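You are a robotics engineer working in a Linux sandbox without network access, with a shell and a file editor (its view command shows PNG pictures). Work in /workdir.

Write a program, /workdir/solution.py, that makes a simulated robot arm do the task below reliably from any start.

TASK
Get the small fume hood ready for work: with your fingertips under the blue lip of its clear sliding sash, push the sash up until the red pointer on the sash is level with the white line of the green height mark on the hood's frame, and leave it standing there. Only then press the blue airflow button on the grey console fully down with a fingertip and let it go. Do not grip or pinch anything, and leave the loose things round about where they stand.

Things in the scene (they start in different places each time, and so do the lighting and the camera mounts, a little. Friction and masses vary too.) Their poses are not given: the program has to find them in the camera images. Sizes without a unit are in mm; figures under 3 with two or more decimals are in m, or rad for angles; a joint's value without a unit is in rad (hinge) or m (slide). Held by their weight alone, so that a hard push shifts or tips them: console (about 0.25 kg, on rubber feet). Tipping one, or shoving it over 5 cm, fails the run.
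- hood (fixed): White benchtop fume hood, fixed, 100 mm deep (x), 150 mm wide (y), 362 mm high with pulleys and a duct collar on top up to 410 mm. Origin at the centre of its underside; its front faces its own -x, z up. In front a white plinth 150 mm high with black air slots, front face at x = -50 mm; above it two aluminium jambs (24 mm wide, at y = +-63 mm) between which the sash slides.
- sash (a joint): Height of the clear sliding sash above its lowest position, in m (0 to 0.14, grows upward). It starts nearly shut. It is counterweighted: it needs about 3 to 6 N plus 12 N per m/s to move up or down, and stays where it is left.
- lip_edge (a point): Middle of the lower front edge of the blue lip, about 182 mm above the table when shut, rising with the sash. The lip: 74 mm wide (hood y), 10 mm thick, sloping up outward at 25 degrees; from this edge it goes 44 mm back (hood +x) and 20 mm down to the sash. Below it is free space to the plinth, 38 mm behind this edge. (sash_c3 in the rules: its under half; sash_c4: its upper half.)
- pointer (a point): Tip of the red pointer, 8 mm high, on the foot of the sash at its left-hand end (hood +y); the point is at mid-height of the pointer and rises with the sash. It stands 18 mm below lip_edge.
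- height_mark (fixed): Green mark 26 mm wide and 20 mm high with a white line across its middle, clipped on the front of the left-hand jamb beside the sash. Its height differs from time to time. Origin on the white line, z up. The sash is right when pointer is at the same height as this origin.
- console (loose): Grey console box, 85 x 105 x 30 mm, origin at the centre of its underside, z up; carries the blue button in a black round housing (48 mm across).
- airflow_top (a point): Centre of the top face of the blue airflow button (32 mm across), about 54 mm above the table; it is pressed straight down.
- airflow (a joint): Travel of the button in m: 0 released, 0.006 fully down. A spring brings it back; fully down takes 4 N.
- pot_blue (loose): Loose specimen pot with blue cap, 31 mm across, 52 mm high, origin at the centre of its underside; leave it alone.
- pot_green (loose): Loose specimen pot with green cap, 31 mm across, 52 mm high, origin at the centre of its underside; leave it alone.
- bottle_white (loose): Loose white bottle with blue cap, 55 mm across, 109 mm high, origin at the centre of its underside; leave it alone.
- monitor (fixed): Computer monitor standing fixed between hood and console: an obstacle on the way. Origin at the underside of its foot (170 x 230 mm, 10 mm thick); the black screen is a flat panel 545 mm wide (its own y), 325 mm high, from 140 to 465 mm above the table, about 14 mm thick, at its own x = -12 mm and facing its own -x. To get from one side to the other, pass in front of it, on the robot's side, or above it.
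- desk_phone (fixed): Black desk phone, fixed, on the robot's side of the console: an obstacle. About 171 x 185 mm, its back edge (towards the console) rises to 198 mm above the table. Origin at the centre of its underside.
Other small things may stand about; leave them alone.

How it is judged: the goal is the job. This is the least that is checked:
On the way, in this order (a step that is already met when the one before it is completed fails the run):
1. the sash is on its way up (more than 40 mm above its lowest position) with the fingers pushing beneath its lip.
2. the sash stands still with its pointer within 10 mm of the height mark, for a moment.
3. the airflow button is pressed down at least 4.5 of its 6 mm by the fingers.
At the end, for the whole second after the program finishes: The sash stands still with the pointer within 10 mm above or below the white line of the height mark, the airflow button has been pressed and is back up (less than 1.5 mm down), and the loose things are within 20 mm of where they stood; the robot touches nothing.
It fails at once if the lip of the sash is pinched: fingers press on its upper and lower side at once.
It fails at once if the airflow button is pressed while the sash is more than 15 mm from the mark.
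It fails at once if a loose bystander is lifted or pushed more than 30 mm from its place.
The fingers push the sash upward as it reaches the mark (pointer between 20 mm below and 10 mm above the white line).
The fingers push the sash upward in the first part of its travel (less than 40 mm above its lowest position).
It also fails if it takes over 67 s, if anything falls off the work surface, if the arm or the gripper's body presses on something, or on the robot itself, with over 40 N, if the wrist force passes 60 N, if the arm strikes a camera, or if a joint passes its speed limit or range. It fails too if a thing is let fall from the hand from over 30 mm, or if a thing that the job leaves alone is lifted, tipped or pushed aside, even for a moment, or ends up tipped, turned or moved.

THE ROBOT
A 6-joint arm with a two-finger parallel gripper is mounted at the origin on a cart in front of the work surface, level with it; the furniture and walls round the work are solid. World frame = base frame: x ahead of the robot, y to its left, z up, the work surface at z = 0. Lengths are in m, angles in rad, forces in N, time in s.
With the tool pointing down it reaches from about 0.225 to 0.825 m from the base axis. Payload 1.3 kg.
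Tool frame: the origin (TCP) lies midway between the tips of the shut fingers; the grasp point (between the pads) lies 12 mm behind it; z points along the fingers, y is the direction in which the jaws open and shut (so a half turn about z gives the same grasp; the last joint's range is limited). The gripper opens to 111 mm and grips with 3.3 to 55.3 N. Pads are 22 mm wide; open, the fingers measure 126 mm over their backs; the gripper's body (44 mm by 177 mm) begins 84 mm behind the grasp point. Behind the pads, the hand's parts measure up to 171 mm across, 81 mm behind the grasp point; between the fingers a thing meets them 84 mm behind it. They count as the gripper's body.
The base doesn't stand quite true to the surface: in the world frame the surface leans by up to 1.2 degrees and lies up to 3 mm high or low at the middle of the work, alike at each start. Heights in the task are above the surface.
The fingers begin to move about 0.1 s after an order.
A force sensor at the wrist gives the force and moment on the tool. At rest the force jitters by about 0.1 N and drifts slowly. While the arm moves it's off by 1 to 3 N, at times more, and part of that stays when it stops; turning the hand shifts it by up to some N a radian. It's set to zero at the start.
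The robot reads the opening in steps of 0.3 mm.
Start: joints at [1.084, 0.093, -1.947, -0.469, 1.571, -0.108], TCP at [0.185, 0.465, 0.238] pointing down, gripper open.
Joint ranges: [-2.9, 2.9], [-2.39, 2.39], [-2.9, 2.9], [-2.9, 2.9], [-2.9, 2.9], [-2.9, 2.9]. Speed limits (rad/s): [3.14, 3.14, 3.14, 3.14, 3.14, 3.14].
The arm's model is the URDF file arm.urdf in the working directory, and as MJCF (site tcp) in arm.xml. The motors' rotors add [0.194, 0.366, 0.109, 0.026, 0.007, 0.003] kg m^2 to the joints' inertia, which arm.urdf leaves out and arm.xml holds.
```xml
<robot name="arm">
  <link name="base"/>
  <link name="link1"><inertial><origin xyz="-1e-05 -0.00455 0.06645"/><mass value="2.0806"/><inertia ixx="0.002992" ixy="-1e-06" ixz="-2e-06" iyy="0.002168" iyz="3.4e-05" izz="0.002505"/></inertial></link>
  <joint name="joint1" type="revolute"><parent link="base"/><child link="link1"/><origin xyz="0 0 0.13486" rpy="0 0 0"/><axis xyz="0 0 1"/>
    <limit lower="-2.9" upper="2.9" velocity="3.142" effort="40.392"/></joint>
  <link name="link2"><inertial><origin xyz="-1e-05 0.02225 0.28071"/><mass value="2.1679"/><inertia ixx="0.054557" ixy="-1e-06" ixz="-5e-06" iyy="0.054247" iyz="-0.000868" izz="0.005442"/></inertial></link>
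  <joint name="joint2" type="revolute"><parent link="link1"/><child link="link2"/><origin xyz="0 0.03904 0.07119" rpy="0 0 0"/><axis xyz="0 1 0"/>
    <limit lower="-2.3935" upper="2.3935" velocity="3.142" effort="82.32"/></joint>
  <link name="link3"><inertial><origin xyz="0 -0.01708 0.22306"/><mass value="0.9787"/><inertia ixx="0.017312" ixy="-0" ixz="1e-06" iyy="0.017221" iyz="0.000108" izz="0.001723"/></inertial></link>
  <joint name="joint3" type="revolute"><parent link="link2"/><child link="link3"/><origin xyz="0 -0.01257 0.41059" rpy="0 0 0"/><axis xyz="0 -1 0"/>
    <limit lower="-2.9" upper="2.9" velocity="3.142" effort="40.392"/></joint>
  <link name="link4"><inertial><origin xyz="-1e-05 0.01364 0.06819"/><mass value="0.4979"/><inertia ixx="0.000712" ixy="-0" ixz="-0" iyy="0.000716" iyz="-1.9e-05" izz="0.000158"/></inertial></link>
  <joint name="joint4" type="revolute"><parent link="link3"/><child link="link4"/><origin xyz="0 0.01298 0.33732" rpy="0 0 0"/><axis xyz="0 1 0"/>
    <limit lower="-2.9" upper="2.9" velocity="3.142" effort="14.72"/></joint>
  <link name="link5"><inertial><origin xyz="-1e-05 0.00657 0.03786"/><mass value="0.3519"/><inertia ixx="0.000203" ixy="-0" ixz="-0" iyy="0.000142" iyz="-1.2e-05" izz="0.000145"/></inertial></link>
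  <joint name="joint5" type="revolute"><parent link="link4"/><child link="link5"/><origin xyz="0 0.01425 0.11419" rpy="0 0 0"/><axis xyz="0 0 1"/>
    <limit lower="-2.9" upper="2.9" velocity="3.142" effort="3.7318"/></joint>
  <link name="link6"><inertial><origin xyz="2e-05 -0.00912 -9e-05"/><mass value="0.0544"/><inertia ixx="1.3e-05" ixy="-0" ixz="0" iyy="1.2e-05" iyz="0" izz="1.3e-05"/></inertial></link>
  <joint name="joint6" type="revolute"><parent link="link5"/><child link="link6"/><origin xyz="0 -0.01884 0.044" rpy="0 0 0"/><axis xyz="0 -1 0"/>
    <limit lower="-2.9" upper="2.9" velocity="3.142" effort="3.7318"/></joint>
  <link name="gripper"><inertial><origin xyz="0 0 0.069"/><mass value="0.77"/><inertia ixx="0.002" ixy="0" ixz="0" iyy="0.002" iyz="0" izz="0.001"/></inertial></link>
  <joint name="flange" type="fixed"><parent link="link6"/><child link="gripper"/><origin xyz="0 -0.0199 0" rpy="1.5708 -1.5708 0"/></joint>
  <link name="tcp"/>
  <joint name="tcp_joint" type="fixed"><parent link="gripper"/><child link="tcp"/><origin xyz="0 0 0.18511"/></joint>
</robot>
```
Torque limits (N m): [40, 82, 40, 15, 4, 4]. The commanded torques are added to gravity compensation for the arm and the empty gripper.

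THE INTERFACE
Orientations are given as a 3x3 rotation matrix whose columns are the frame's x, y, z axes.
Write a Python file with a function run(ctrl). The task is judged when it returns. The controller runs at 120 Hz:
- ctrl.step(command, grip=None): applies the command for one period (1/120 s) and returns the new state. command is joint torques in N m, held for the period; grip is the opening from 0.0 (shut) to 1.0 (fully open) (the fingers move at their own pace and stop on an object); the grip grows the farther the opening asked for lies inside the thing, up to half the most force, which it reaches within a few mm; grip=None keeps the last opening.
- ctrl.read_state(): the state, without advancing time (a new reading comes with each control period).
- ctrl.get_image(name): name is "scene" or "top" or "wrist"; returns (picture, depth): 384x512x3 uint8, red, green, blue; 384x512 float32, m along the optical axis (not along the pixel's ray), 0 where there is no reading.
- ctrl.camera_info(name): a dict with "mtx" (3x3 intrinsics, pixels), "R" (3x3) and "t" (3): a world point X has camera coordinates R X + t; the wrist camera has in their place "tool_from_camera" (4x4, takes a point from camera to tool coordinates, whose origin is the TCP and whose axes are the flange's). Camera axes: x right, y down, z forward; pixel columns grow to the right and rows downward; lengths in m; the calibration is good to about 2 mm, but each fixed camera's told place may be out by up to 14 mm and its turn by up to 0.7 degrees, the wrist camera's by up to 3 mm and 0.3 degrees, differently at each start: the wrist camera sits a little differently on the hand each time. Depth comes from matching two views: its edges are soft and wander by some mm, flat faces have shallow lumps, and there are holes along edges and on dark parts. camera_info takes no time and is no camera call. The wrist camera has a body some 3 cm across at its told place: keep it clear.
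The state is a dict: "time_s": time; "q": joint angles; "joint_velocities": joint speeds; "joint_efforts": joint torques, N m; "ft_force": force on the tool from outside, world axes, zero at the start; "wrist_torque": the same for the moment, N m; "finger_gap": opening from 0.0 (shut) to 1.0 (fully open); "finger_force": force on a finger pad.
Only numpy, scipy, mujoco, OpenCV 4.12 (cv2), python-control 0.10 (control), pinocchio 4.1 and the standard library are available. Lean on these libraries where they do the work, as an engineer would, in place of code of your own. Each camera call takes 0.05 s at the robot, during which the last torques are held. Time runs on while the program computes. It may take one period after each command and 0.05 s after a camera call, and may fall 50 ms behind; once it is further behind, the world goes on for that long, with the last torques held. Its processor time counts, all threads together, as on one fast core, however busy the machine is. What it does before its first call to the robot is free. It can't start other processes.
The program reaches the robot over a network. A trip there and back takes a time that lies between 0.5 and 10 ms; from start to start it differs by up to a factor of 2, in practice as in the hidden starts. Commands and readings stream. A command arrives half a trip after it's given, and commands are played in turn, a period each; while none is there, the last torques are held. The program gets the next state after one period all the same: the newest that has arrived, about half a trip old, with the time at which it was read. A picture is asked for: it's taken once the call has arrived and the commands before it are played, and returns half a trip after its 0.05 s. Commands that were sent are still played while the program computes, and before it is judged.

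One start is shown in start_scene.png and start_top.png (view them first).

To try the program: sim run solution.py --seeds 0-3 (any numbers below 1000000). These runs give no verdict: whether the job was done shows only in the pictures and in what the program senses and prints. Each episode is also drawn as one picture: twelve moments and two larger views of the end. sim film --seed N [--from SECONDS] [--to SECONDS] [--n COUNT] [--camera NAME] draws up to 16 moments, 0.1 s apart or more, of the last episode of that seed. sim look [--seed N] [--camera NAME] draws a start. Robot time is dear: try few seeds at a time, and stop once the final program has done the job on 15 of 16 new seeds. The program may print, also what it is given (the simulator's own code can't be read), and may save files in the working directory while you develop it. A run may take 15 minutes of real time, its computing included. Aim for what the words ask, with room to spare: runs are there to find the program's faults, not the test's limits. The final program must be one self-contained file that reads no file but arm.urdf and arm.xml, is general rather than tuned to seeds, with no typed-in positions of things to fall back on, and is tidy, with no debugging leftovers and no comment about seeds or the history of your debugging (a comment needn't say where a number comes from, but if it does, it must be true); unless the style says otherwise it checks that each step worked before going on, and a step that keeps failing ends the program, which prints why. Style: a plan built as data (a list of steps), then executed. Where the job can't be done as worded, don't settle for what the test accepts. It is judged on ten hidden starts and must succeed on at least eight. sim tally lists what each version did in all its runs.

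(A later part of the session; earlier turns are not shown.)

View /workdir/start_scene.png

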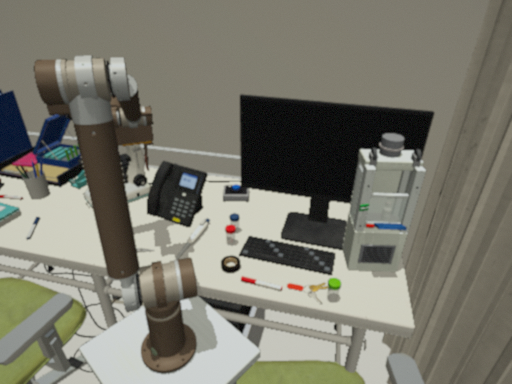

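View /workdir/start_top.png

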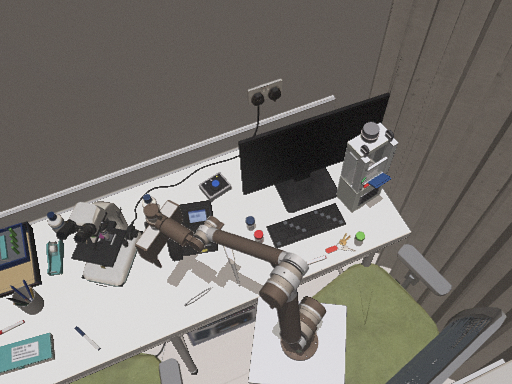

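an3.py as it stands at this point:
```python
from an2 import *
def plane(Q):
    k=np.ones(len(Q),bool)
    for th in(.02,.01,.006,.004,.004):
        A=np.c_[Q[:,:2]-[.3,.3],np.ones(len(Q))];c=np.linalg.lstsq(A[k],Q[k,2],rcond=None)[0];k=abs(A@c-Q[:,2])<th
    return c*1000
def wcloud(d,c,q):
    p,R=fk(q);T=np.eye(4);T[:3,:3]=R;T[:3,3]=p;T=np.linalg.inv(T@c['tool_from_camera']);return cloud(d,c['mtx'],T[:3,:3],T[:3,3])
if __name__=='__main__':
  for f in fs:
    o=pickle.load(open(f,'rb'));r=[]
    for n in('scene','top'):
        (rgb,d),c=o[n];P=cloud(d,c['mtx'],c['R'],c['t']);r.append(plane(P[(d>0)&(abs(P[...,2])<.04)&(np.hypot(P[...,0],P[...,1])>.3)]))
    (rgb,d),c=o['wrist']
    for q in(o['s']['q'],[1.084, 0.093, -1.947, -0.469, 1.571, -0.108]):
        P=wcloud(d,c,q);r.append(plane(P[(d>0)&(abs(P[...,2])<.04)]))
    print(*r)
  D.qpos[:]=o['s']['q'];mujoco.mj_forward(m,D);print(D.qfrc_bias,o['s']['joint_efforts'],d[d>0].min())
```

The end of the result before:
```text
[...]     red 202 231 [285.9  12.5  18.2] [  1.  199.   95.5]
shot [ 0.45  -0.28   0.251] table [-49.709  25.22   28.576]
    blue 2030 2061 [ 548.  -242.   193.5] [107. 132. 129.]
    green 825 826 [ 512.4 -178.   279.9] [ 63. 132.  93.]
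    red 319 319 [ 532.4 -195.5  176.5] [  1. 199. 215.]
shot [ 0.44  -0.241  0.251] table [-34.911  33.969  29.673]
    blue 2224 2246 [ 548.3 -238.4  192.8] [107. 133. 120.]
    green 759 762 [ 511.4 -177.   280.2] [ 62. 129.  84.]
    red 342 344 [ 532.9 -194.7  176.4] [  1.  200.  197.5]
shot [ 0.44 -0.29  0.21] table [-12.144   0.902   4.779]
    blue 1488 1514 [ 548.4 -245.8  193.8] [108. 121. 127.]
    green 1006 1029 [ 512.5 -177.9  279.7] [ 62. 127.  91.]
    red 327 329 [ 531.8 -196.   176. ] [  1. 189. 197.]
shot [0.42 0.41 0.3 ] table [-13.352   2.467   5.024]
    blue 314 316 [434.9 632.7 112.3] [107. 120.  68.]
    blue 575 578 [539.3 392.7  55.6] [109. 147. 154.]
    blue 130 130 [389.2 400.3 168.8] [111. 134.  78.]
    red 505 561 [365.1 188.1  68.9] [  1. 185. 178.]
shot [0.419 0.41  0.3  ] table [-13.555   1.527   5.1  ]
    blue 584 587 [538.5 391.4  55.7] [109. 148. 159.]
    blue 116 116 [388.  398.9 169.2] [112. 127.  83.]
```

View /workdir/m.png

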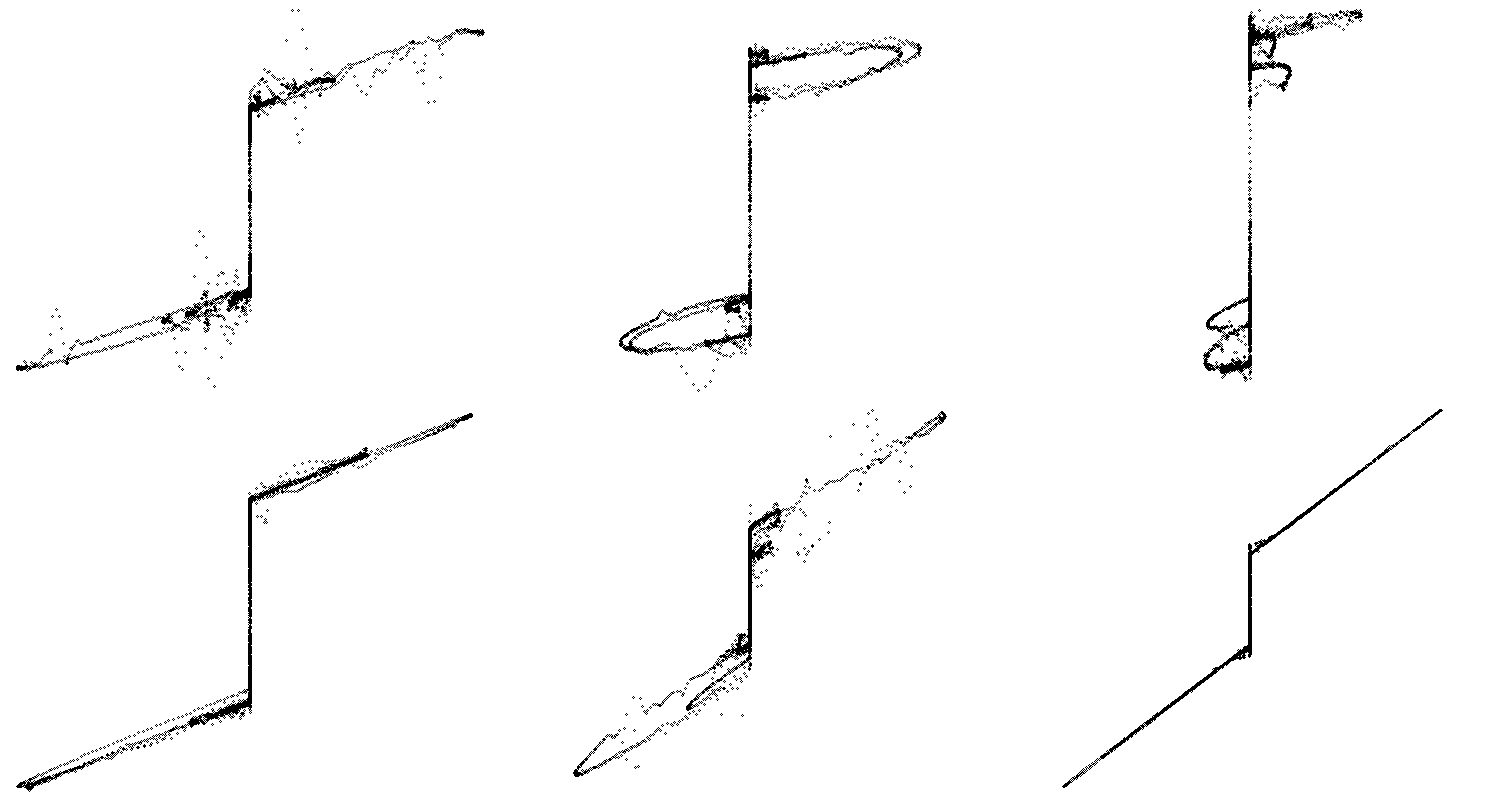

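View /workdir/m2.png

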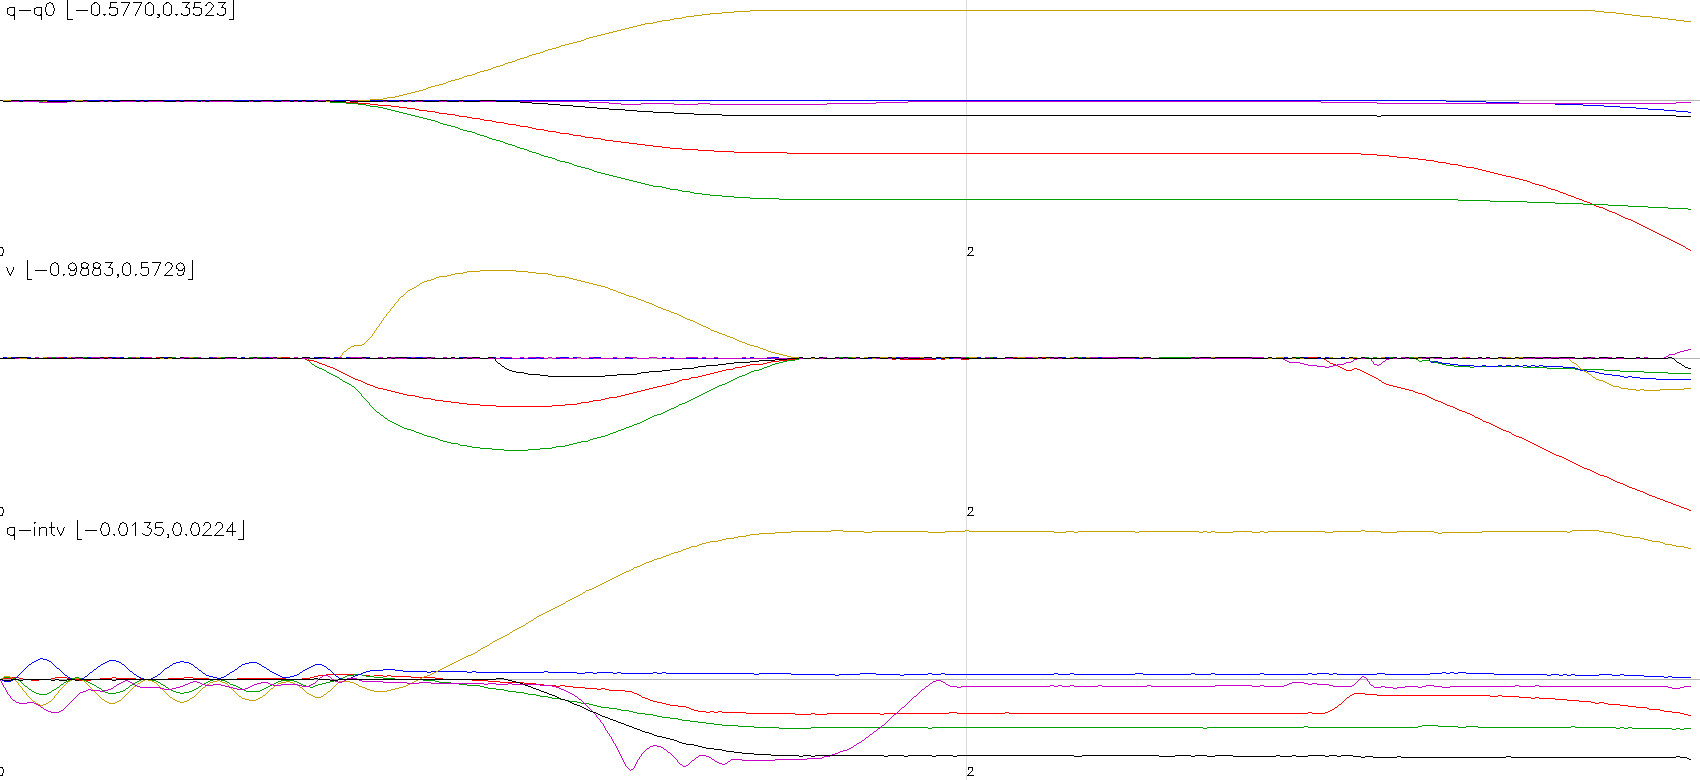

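```bash
cd /workdir; cat > an5.py <<'E'
from an3 import *
L,sh=pickle.load(open('d/probe.pkl','rb'))
CAPS=[(2,(0,.02,.03),(0,.02,.38),.045),(3,(0,-.05,0),(0,.05,0),.055),(3,(0,-.017,.05),(0,-.017,.3),.03),(4,(0,-.04,0),(0,.02,0),.035),(4,(0,.014,0),(0,.014,.13),.033),
(6,(0,.045,0),(0,-.01,0),.032),(7,(0,-.072,.025),(0,.072,.025),.028),(7,(0,-.072,.07),(0,.072,.07),.028)]
ims=[]
for k,n in((1,'scene'),(2,'scene'),(3,'scene'),(6,'scene'),(1,'top'),(2,'top'),(4,'top'),(6,'top')):
    o=sh[k];(rgb,d),c=o[n];fk(o['s']['q']);S=4;im=cv2.resize(rgb,None,fx=S,fy=S,interpolation=cv2.INTER_CUBIC);mk=np.zeros(im.shape[:2],np.uint8)
    pr=lambda X:(c['mtx']@(c['R']@X+c['t']))
    for b,p0,p1,r in CAPS:
        for u in np.linspace(0,1,20):
            X=D.xpos[b]+D.xmat[b].reshape(3,3)@(np.array(p0)*(1-u)+np.array(p1)*u);w=pr(X);cv2.circle(mk,tuple(int((x+.5)*S) for x in w[:2]/w[2]),int(S*r*c['mtx'][0,0]/w[2]),1,-1)
    cv2.drawContours(im,cv2.findContours(mk,cv2.RETR_LIST,1)[0],-1,(0,255,0),1)
    w=pr(D.xpos[5]);u,v=((w[:2]/w[2])*S).astype(int);u=np.clip(u-280,0,2048-500);v=np.clip(v-250,0,1536-500);ims.append(im[v:v+500,u:u+500])
cv2.imwrite('m.png',np.vstack([np.hstack(ims[:4]),np.hstack(ims[4:])])[...,::-1])
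ims=[]
for o in sh[2:5]:
    (rgb,d),c=o['wrist'];P=wcloud(d,c,o['s']['q']);lip=np.array([.548,-.242,.19])
    Q=P[(d>0)&(np.linalg.norm(P[...,:2]-lip[:2],axis=-1)<.07)&(P[...,2]>.03)&(P[...,2]<.14)][:,:2];k=np.ones(len(Q),bool)
    for th in(.01,.005,.003,.003):
        mu=Q[k].mean(0);nn=np.linalg.eigh(np.cov(Q[k].T))[1][:,0];nn*=np.sign(nn[0]);k=abs((Q-mu)@nn)<th
    print(np.degrees(np.arctan2(nn[1],nn[0])),(lip[:2]-mu)@nn)
    x=(P[...,:2]-mu)@nn;y=(P[...,:2]-lip[:2])@[-nn[1],nn[0]];z=P[...,2]
    k=(d>0)&(abs(x)<.07)&(abs(y)<.09)&(z>.1)&(z<.32);im=np.full((880,1300,3),255,np.uint8)
    for a,b,cc,col in zip(x[k],y[k],z[k],rgb[k]):
        cv2.circle(im,(int(280+a*4000),int((.32-cc)*4000)),1,[int(i) for i in col[::-1]],-1);cv2.circle(im,(int(930-b*4000),int((.32-cc)*4000)),2,[int(i) for i in col[::-1]],-1)
    for i in range(0,1300,40):cv2.line(im,(i,0),(i,880),(0,0,0) if i==280 else (200,150,150));cv2.line(im,(0,i),(1300,i),(200,150,150))
    ims.append(im)
cv2.imwrite('m2.png',np.vstack([ims[0],ims[2]]))
cv2.imwrite('m3.png',cv2.resize(sh[4]['wrist'][0][0][:200,120:360,::-1],None,fx=5,fy=5,interpolation=0))
E
python an5.py
```

View /workdir/m.png

View /workdir/m2.png

View /workdir/m3.png

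```text
45.318243949535024 -0.022725170828802894
45.10620941838342 -0.023442168527038832
45.42904252149657 -0.022772491516248435
```

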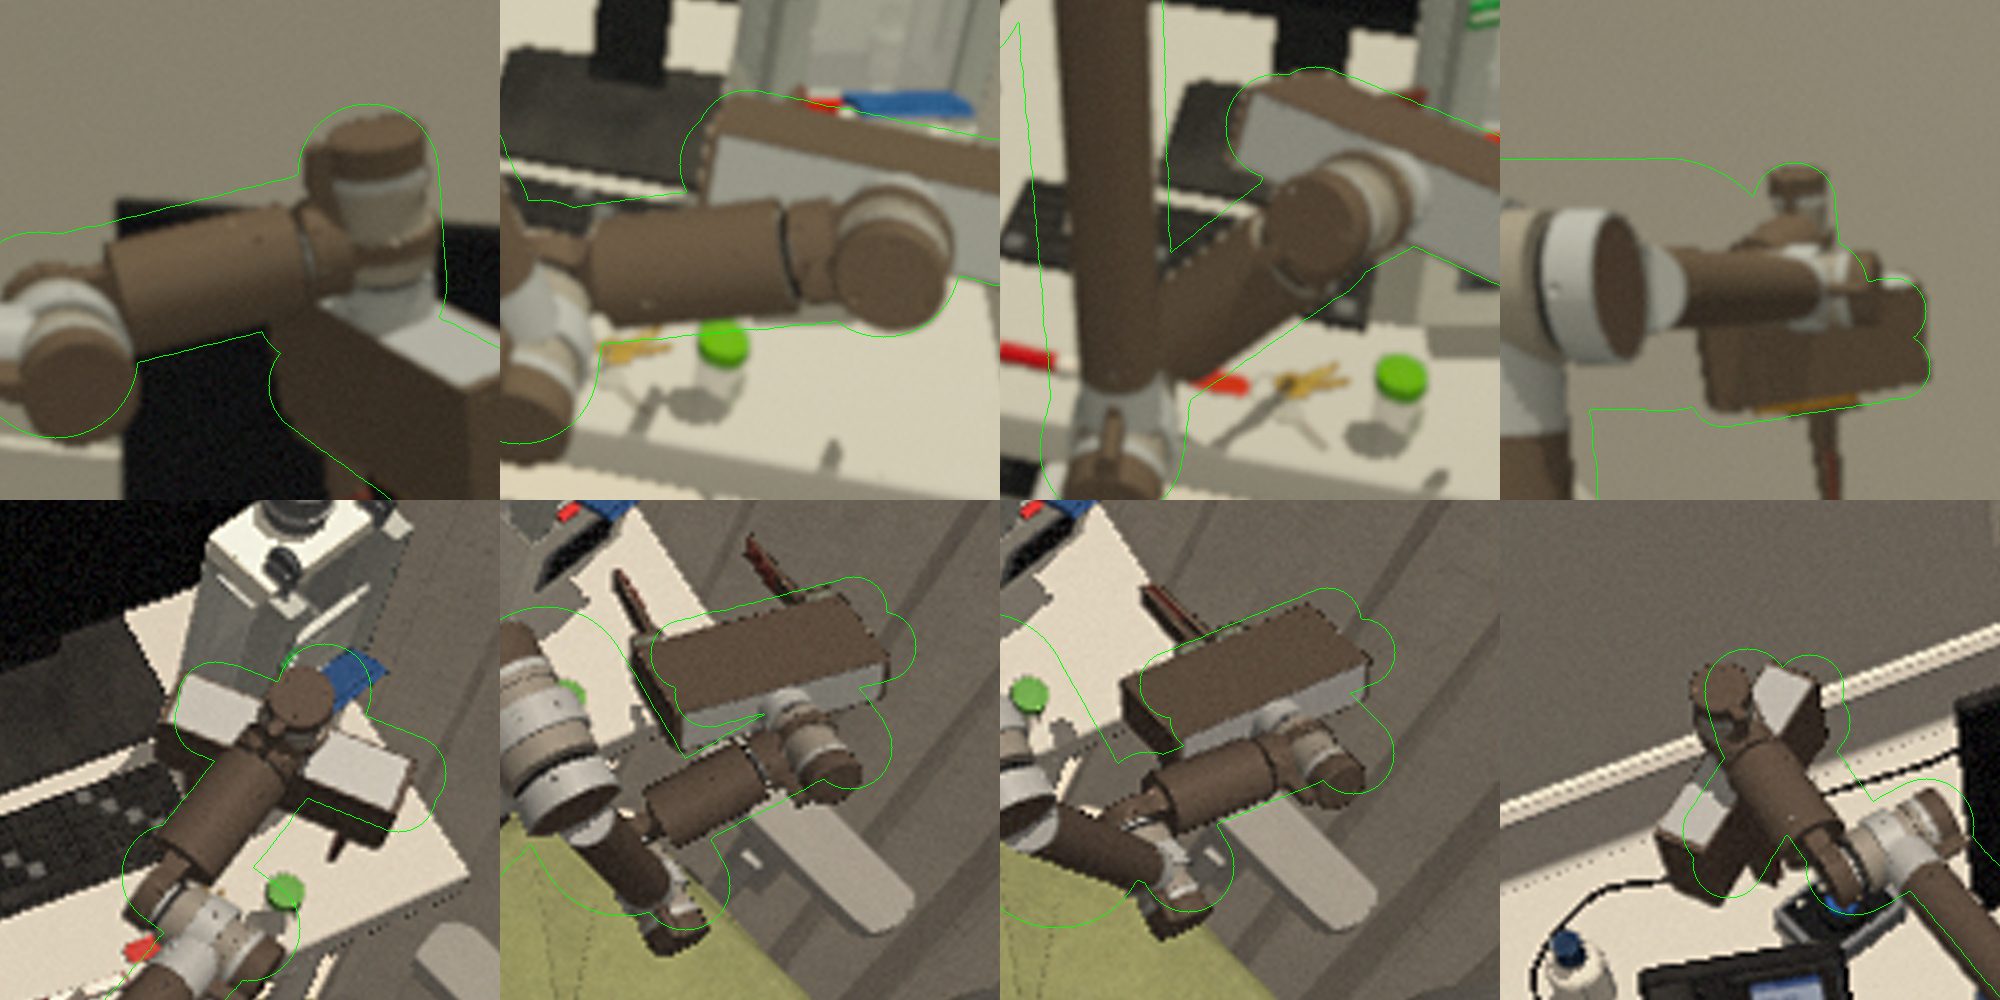

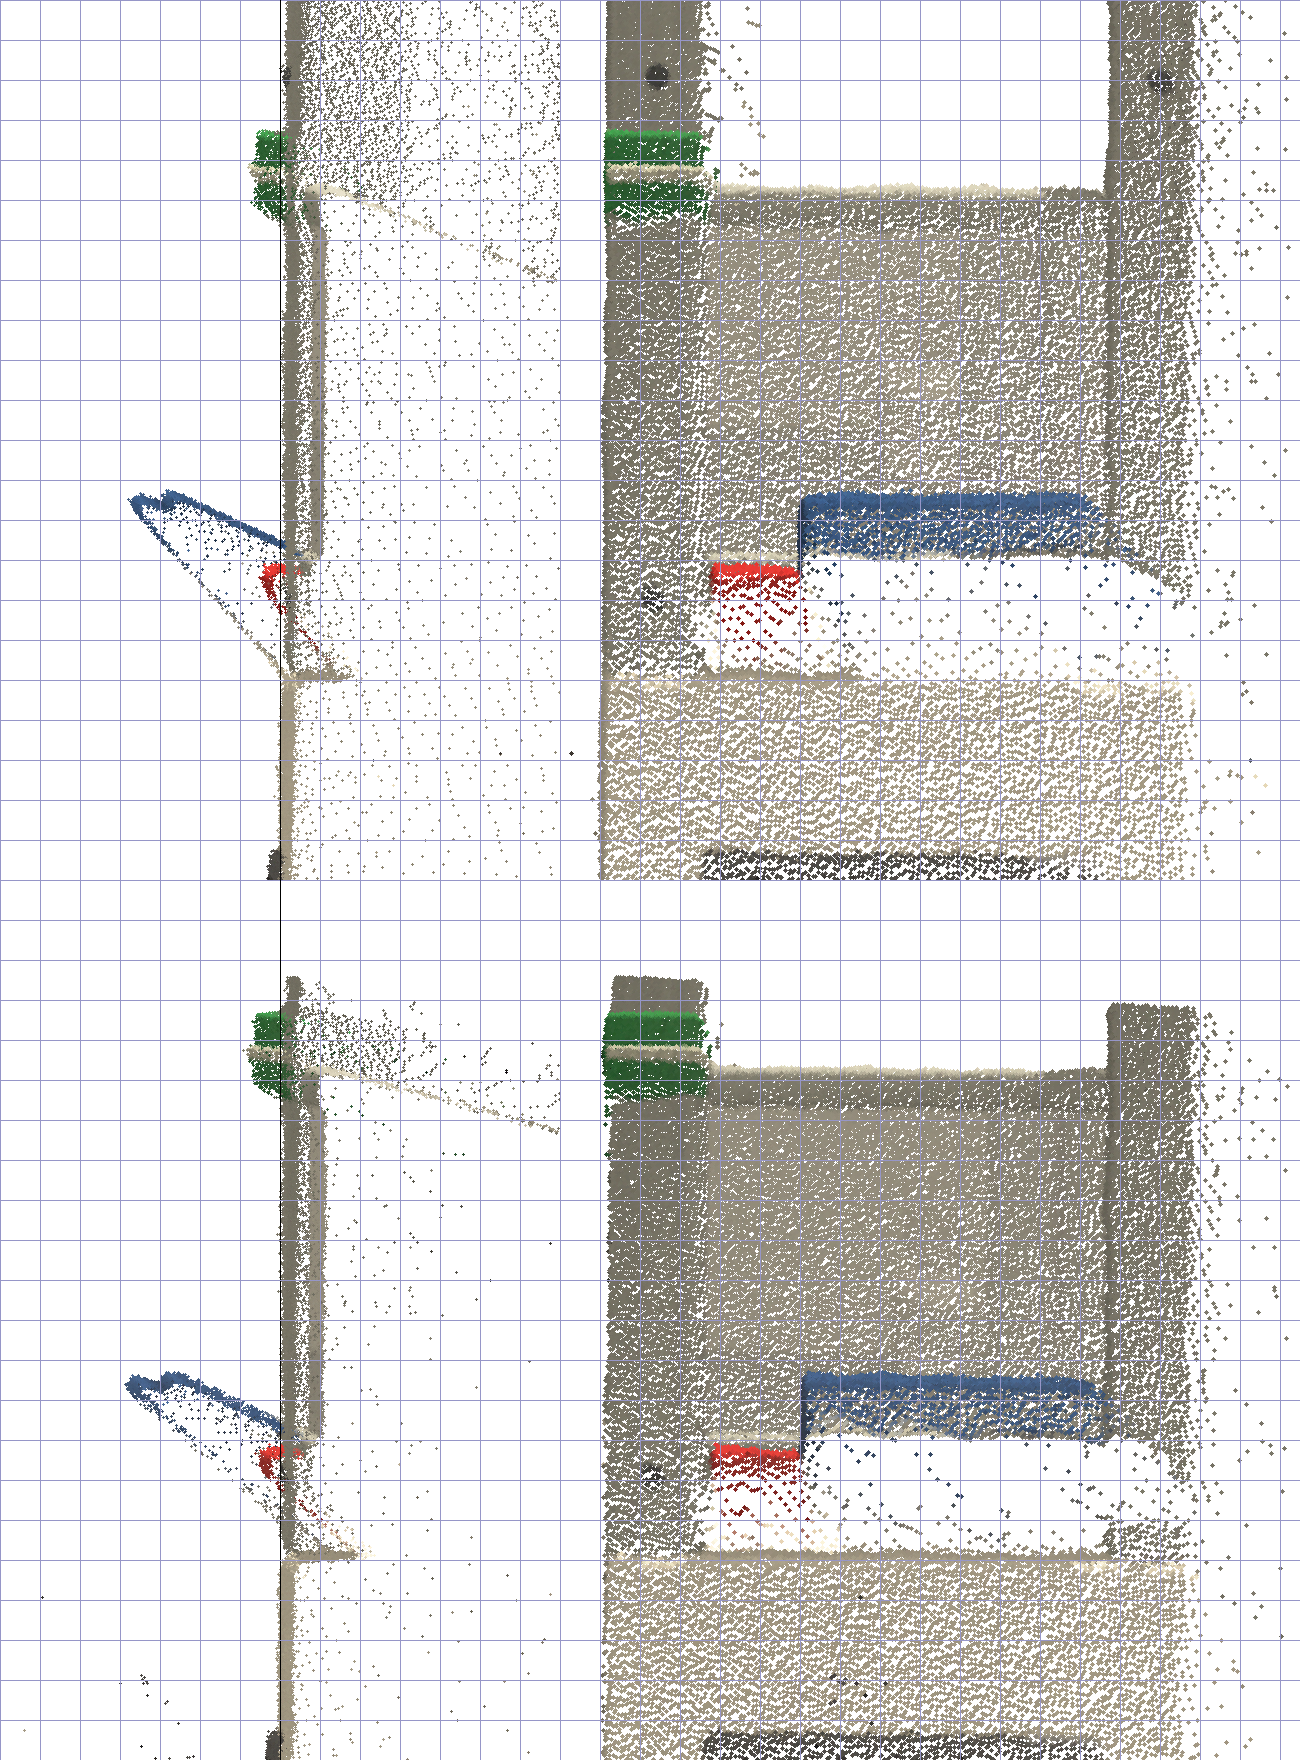

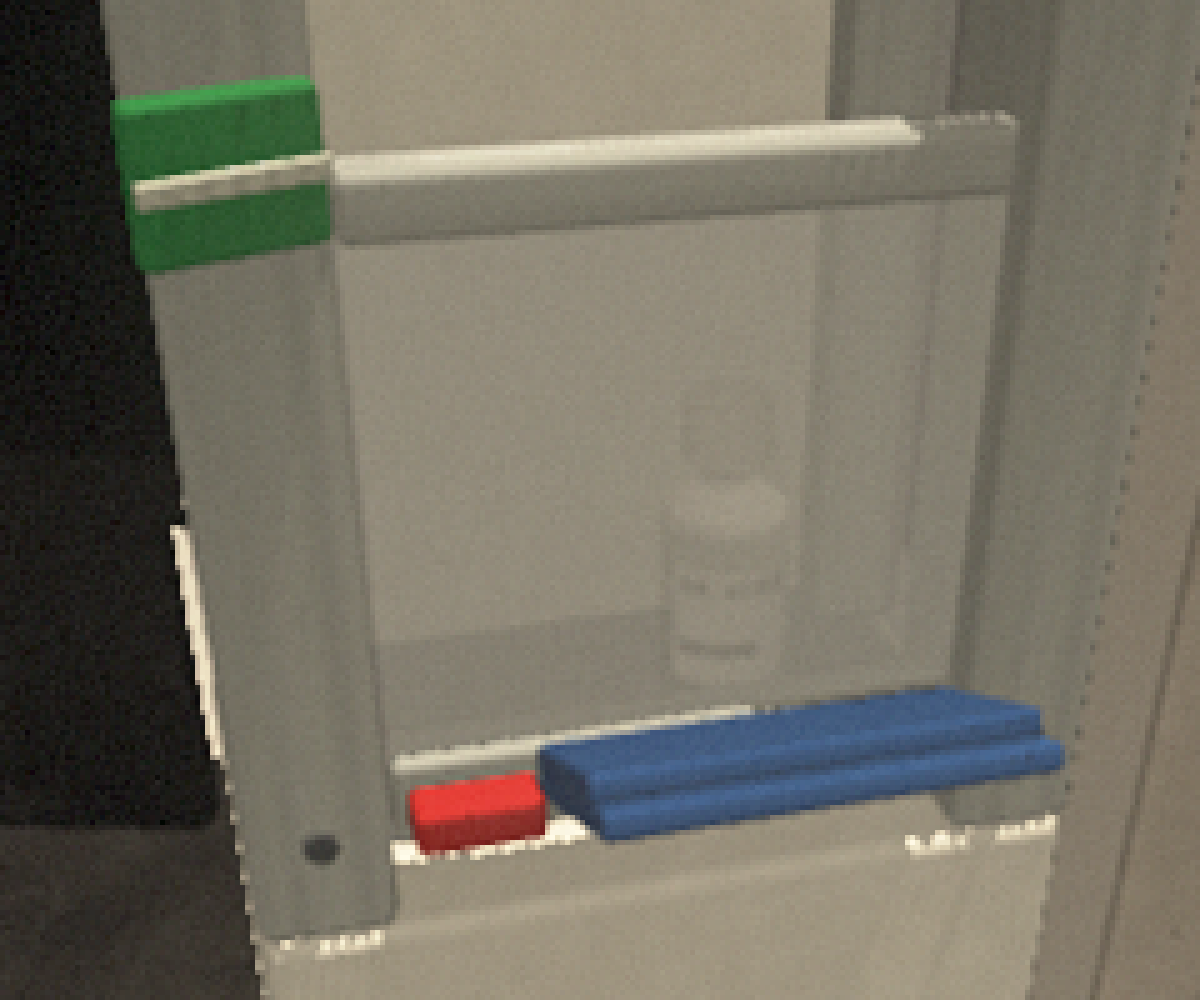

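```bash
cd /workdir; cat > an6.py <<'E'
from an3 import *
L,sh=pickle.load(open('d/probe.pkl','rb'))
o=sh[6];(rgb,d),c=o['wrist'];P=wcloud(d,c,o['s']['q']);r=np.linalg.norm(P[...,:2]-[.5385,.3914],axis=-1)
for a in range(0,36,2):
    k=(d>0)&(r>=a/1e3)&(r<(a+2)/1e3);print(a,k.sum(),np.percentile(P[k][:,2],[10,50,90])*1000)
# fingertips in tool frame
for f in fs:
    o=pickle.load(open(f,'rb'));(rgb,d),c=o['wrist'];T=np.linalg.inv(c['tool_from_camera']);P=cloud(d,c['mtx'],T[:3,:3],T[:3,3])*1000
    out=[]
    for sg in(1,-1):
        k=(d>0)&(P[...,2]<8)&(P[...,2]>-30)&(P[...,1]*sg>40)&(P[...,1]*sg<75)&(abs(P[...,0])<20);Q=P[k];out+=[np.percentile(Q[:,0],95),np.median(Q[:,1]),np.percentile(Q[:,2],97)]
    print(np.array(out))
o=sh[4];(rgb,d),c=o['wrist'];T=np.linalg.inv(c['tool_from_camera']);P=cloud(d,c['mtx'],T[:3,:3],T[:3,3])*1000
for z in range(-90,10,6):
    k=(d>0)&(P[...,2]>z)&(P[...,2]<z+6)&(abs(P[...,1])<30)&(abs(P[...,0])<30)
    if k.sum():print(z,k.sum(),np.percentile(P[k][:,0],[50,95]),np.percentile(P[k][:,1],[1,99]))
# joint 4 housing
for k in (1,2,4):
    o=sh[k];(rgb,d),c=o['scene'];P=cloud(d,c['mtx'],c['R'],c['t']);fk(o['s']['q']);Q=(P-D.xpos[4])@D.xmat[4].reshape(3,3);Q=Q[(np.hypot(Q[...,0],Q[...,2])<.04)&(abs(Q[...,1])<.15)];print(np.percentile(Q[:,1],[1,20,50,99]))
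ims=[]
for k in(5,6):
    d=sh[k]['wrist'][0][1];ims.append(cv2.applyColorMap(np.clip(d/.6*255,0,255).astype(np.uint8),2))
d=sh[5]['scene'][0][1];ims.append(cv2.applyColorMap(np.clip(d/2*255,0,255).astype(np.uint8),2))
cv2.imwrite('m.png',np.hstack(ims))
E
python an6.py
```

View /workdir/m.png

```text
0 10 [54.993 55.366 56.46 ]
2 30 [54.847 56.147 57.432]
4 50 [55.513 56.377 57.24 ]
6 68 [55.27  56.045 56.927]
8 87 [55.142 56.174 57.394]
10 112 [54.738 55.972 57.231]
12 114 [53.625 55.38  56.743]
14 160 [49.217 52.218 54.824]
16 153 [46.043 47.471 50.222]
18 160 [45.179 46.346 47.475]
20 191 [44.151 45.764 47.052]
22 209 [39.341 43.437 45.739]
24 232 [34.225 37.283 42.163]
26 210 [33.329 34.693 36.792]
28 247 [33.099 34.318 35.345]
30 277 [32.733 34.04  35.42 ]
32 295 [31.888 33.991 35.417]
34 294 [32.161 34.147 35.253]
[ 10.889  53.86   -0.588  10.784 -57.911  -0.585]
[ 12.295  56.104  -1.828  12.176 -55.674  -0.984]
[  9.572  56.544  -0.002   9.774 -55.58    0.31 ]
[ 10.447  56.933  -1.18   10.385 -55.182  -0.844]
[ 13.113  55.64    1.195  12.759 -55.592   1.14 ]
[ 14.076  56.691   1.153  14.344 -55.273   0.883]
-90 675 [17.829 18.698] [-29.146  28.041]
-84 243 [11.508 14.39 ] [-27.797  29.321]
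-78 752 [10.665 11.374] [-13.237  19.599]
-72 689 [10.632 11.393] [-18.952  14.102]
-66 582 [10.634 11.421] [-13.272   9.745]
-60 566 [10.592 11.255] [-13.227  10.093]
-54 1144 [ 6.665 11.109] [-12.374   7.898]
-48 428 [10.525 11.3  ] [-13.028  10.11 ]
-42 368 [10.463 11.442] [-13.665   7.975]
-36 316 [10.591 11.401] [-14.258  11.12 ]
-30 263 [10.592 11.265] [-13.547  12.892]
-24 214 [10.519 11.249] [-11.625  10.249]
-18 193 [10.18  11.259] [-14.082   9.205]
-12 177 [10.345 11.43 ] [-12.397  11.5  ]
-6 72 [ 9.93  11.038] [-12.472  10.753]
0 27 [7.218 9.474] [-11.261  10.343]
6 13 [0.131 5.199] [-15.33   13.612]
[-0.078 -0.076 -0.057  0.028]
[-0.073 -0.071 -0.048  0.035]
[-0.074 -0.071 -0.047  0.034]
```

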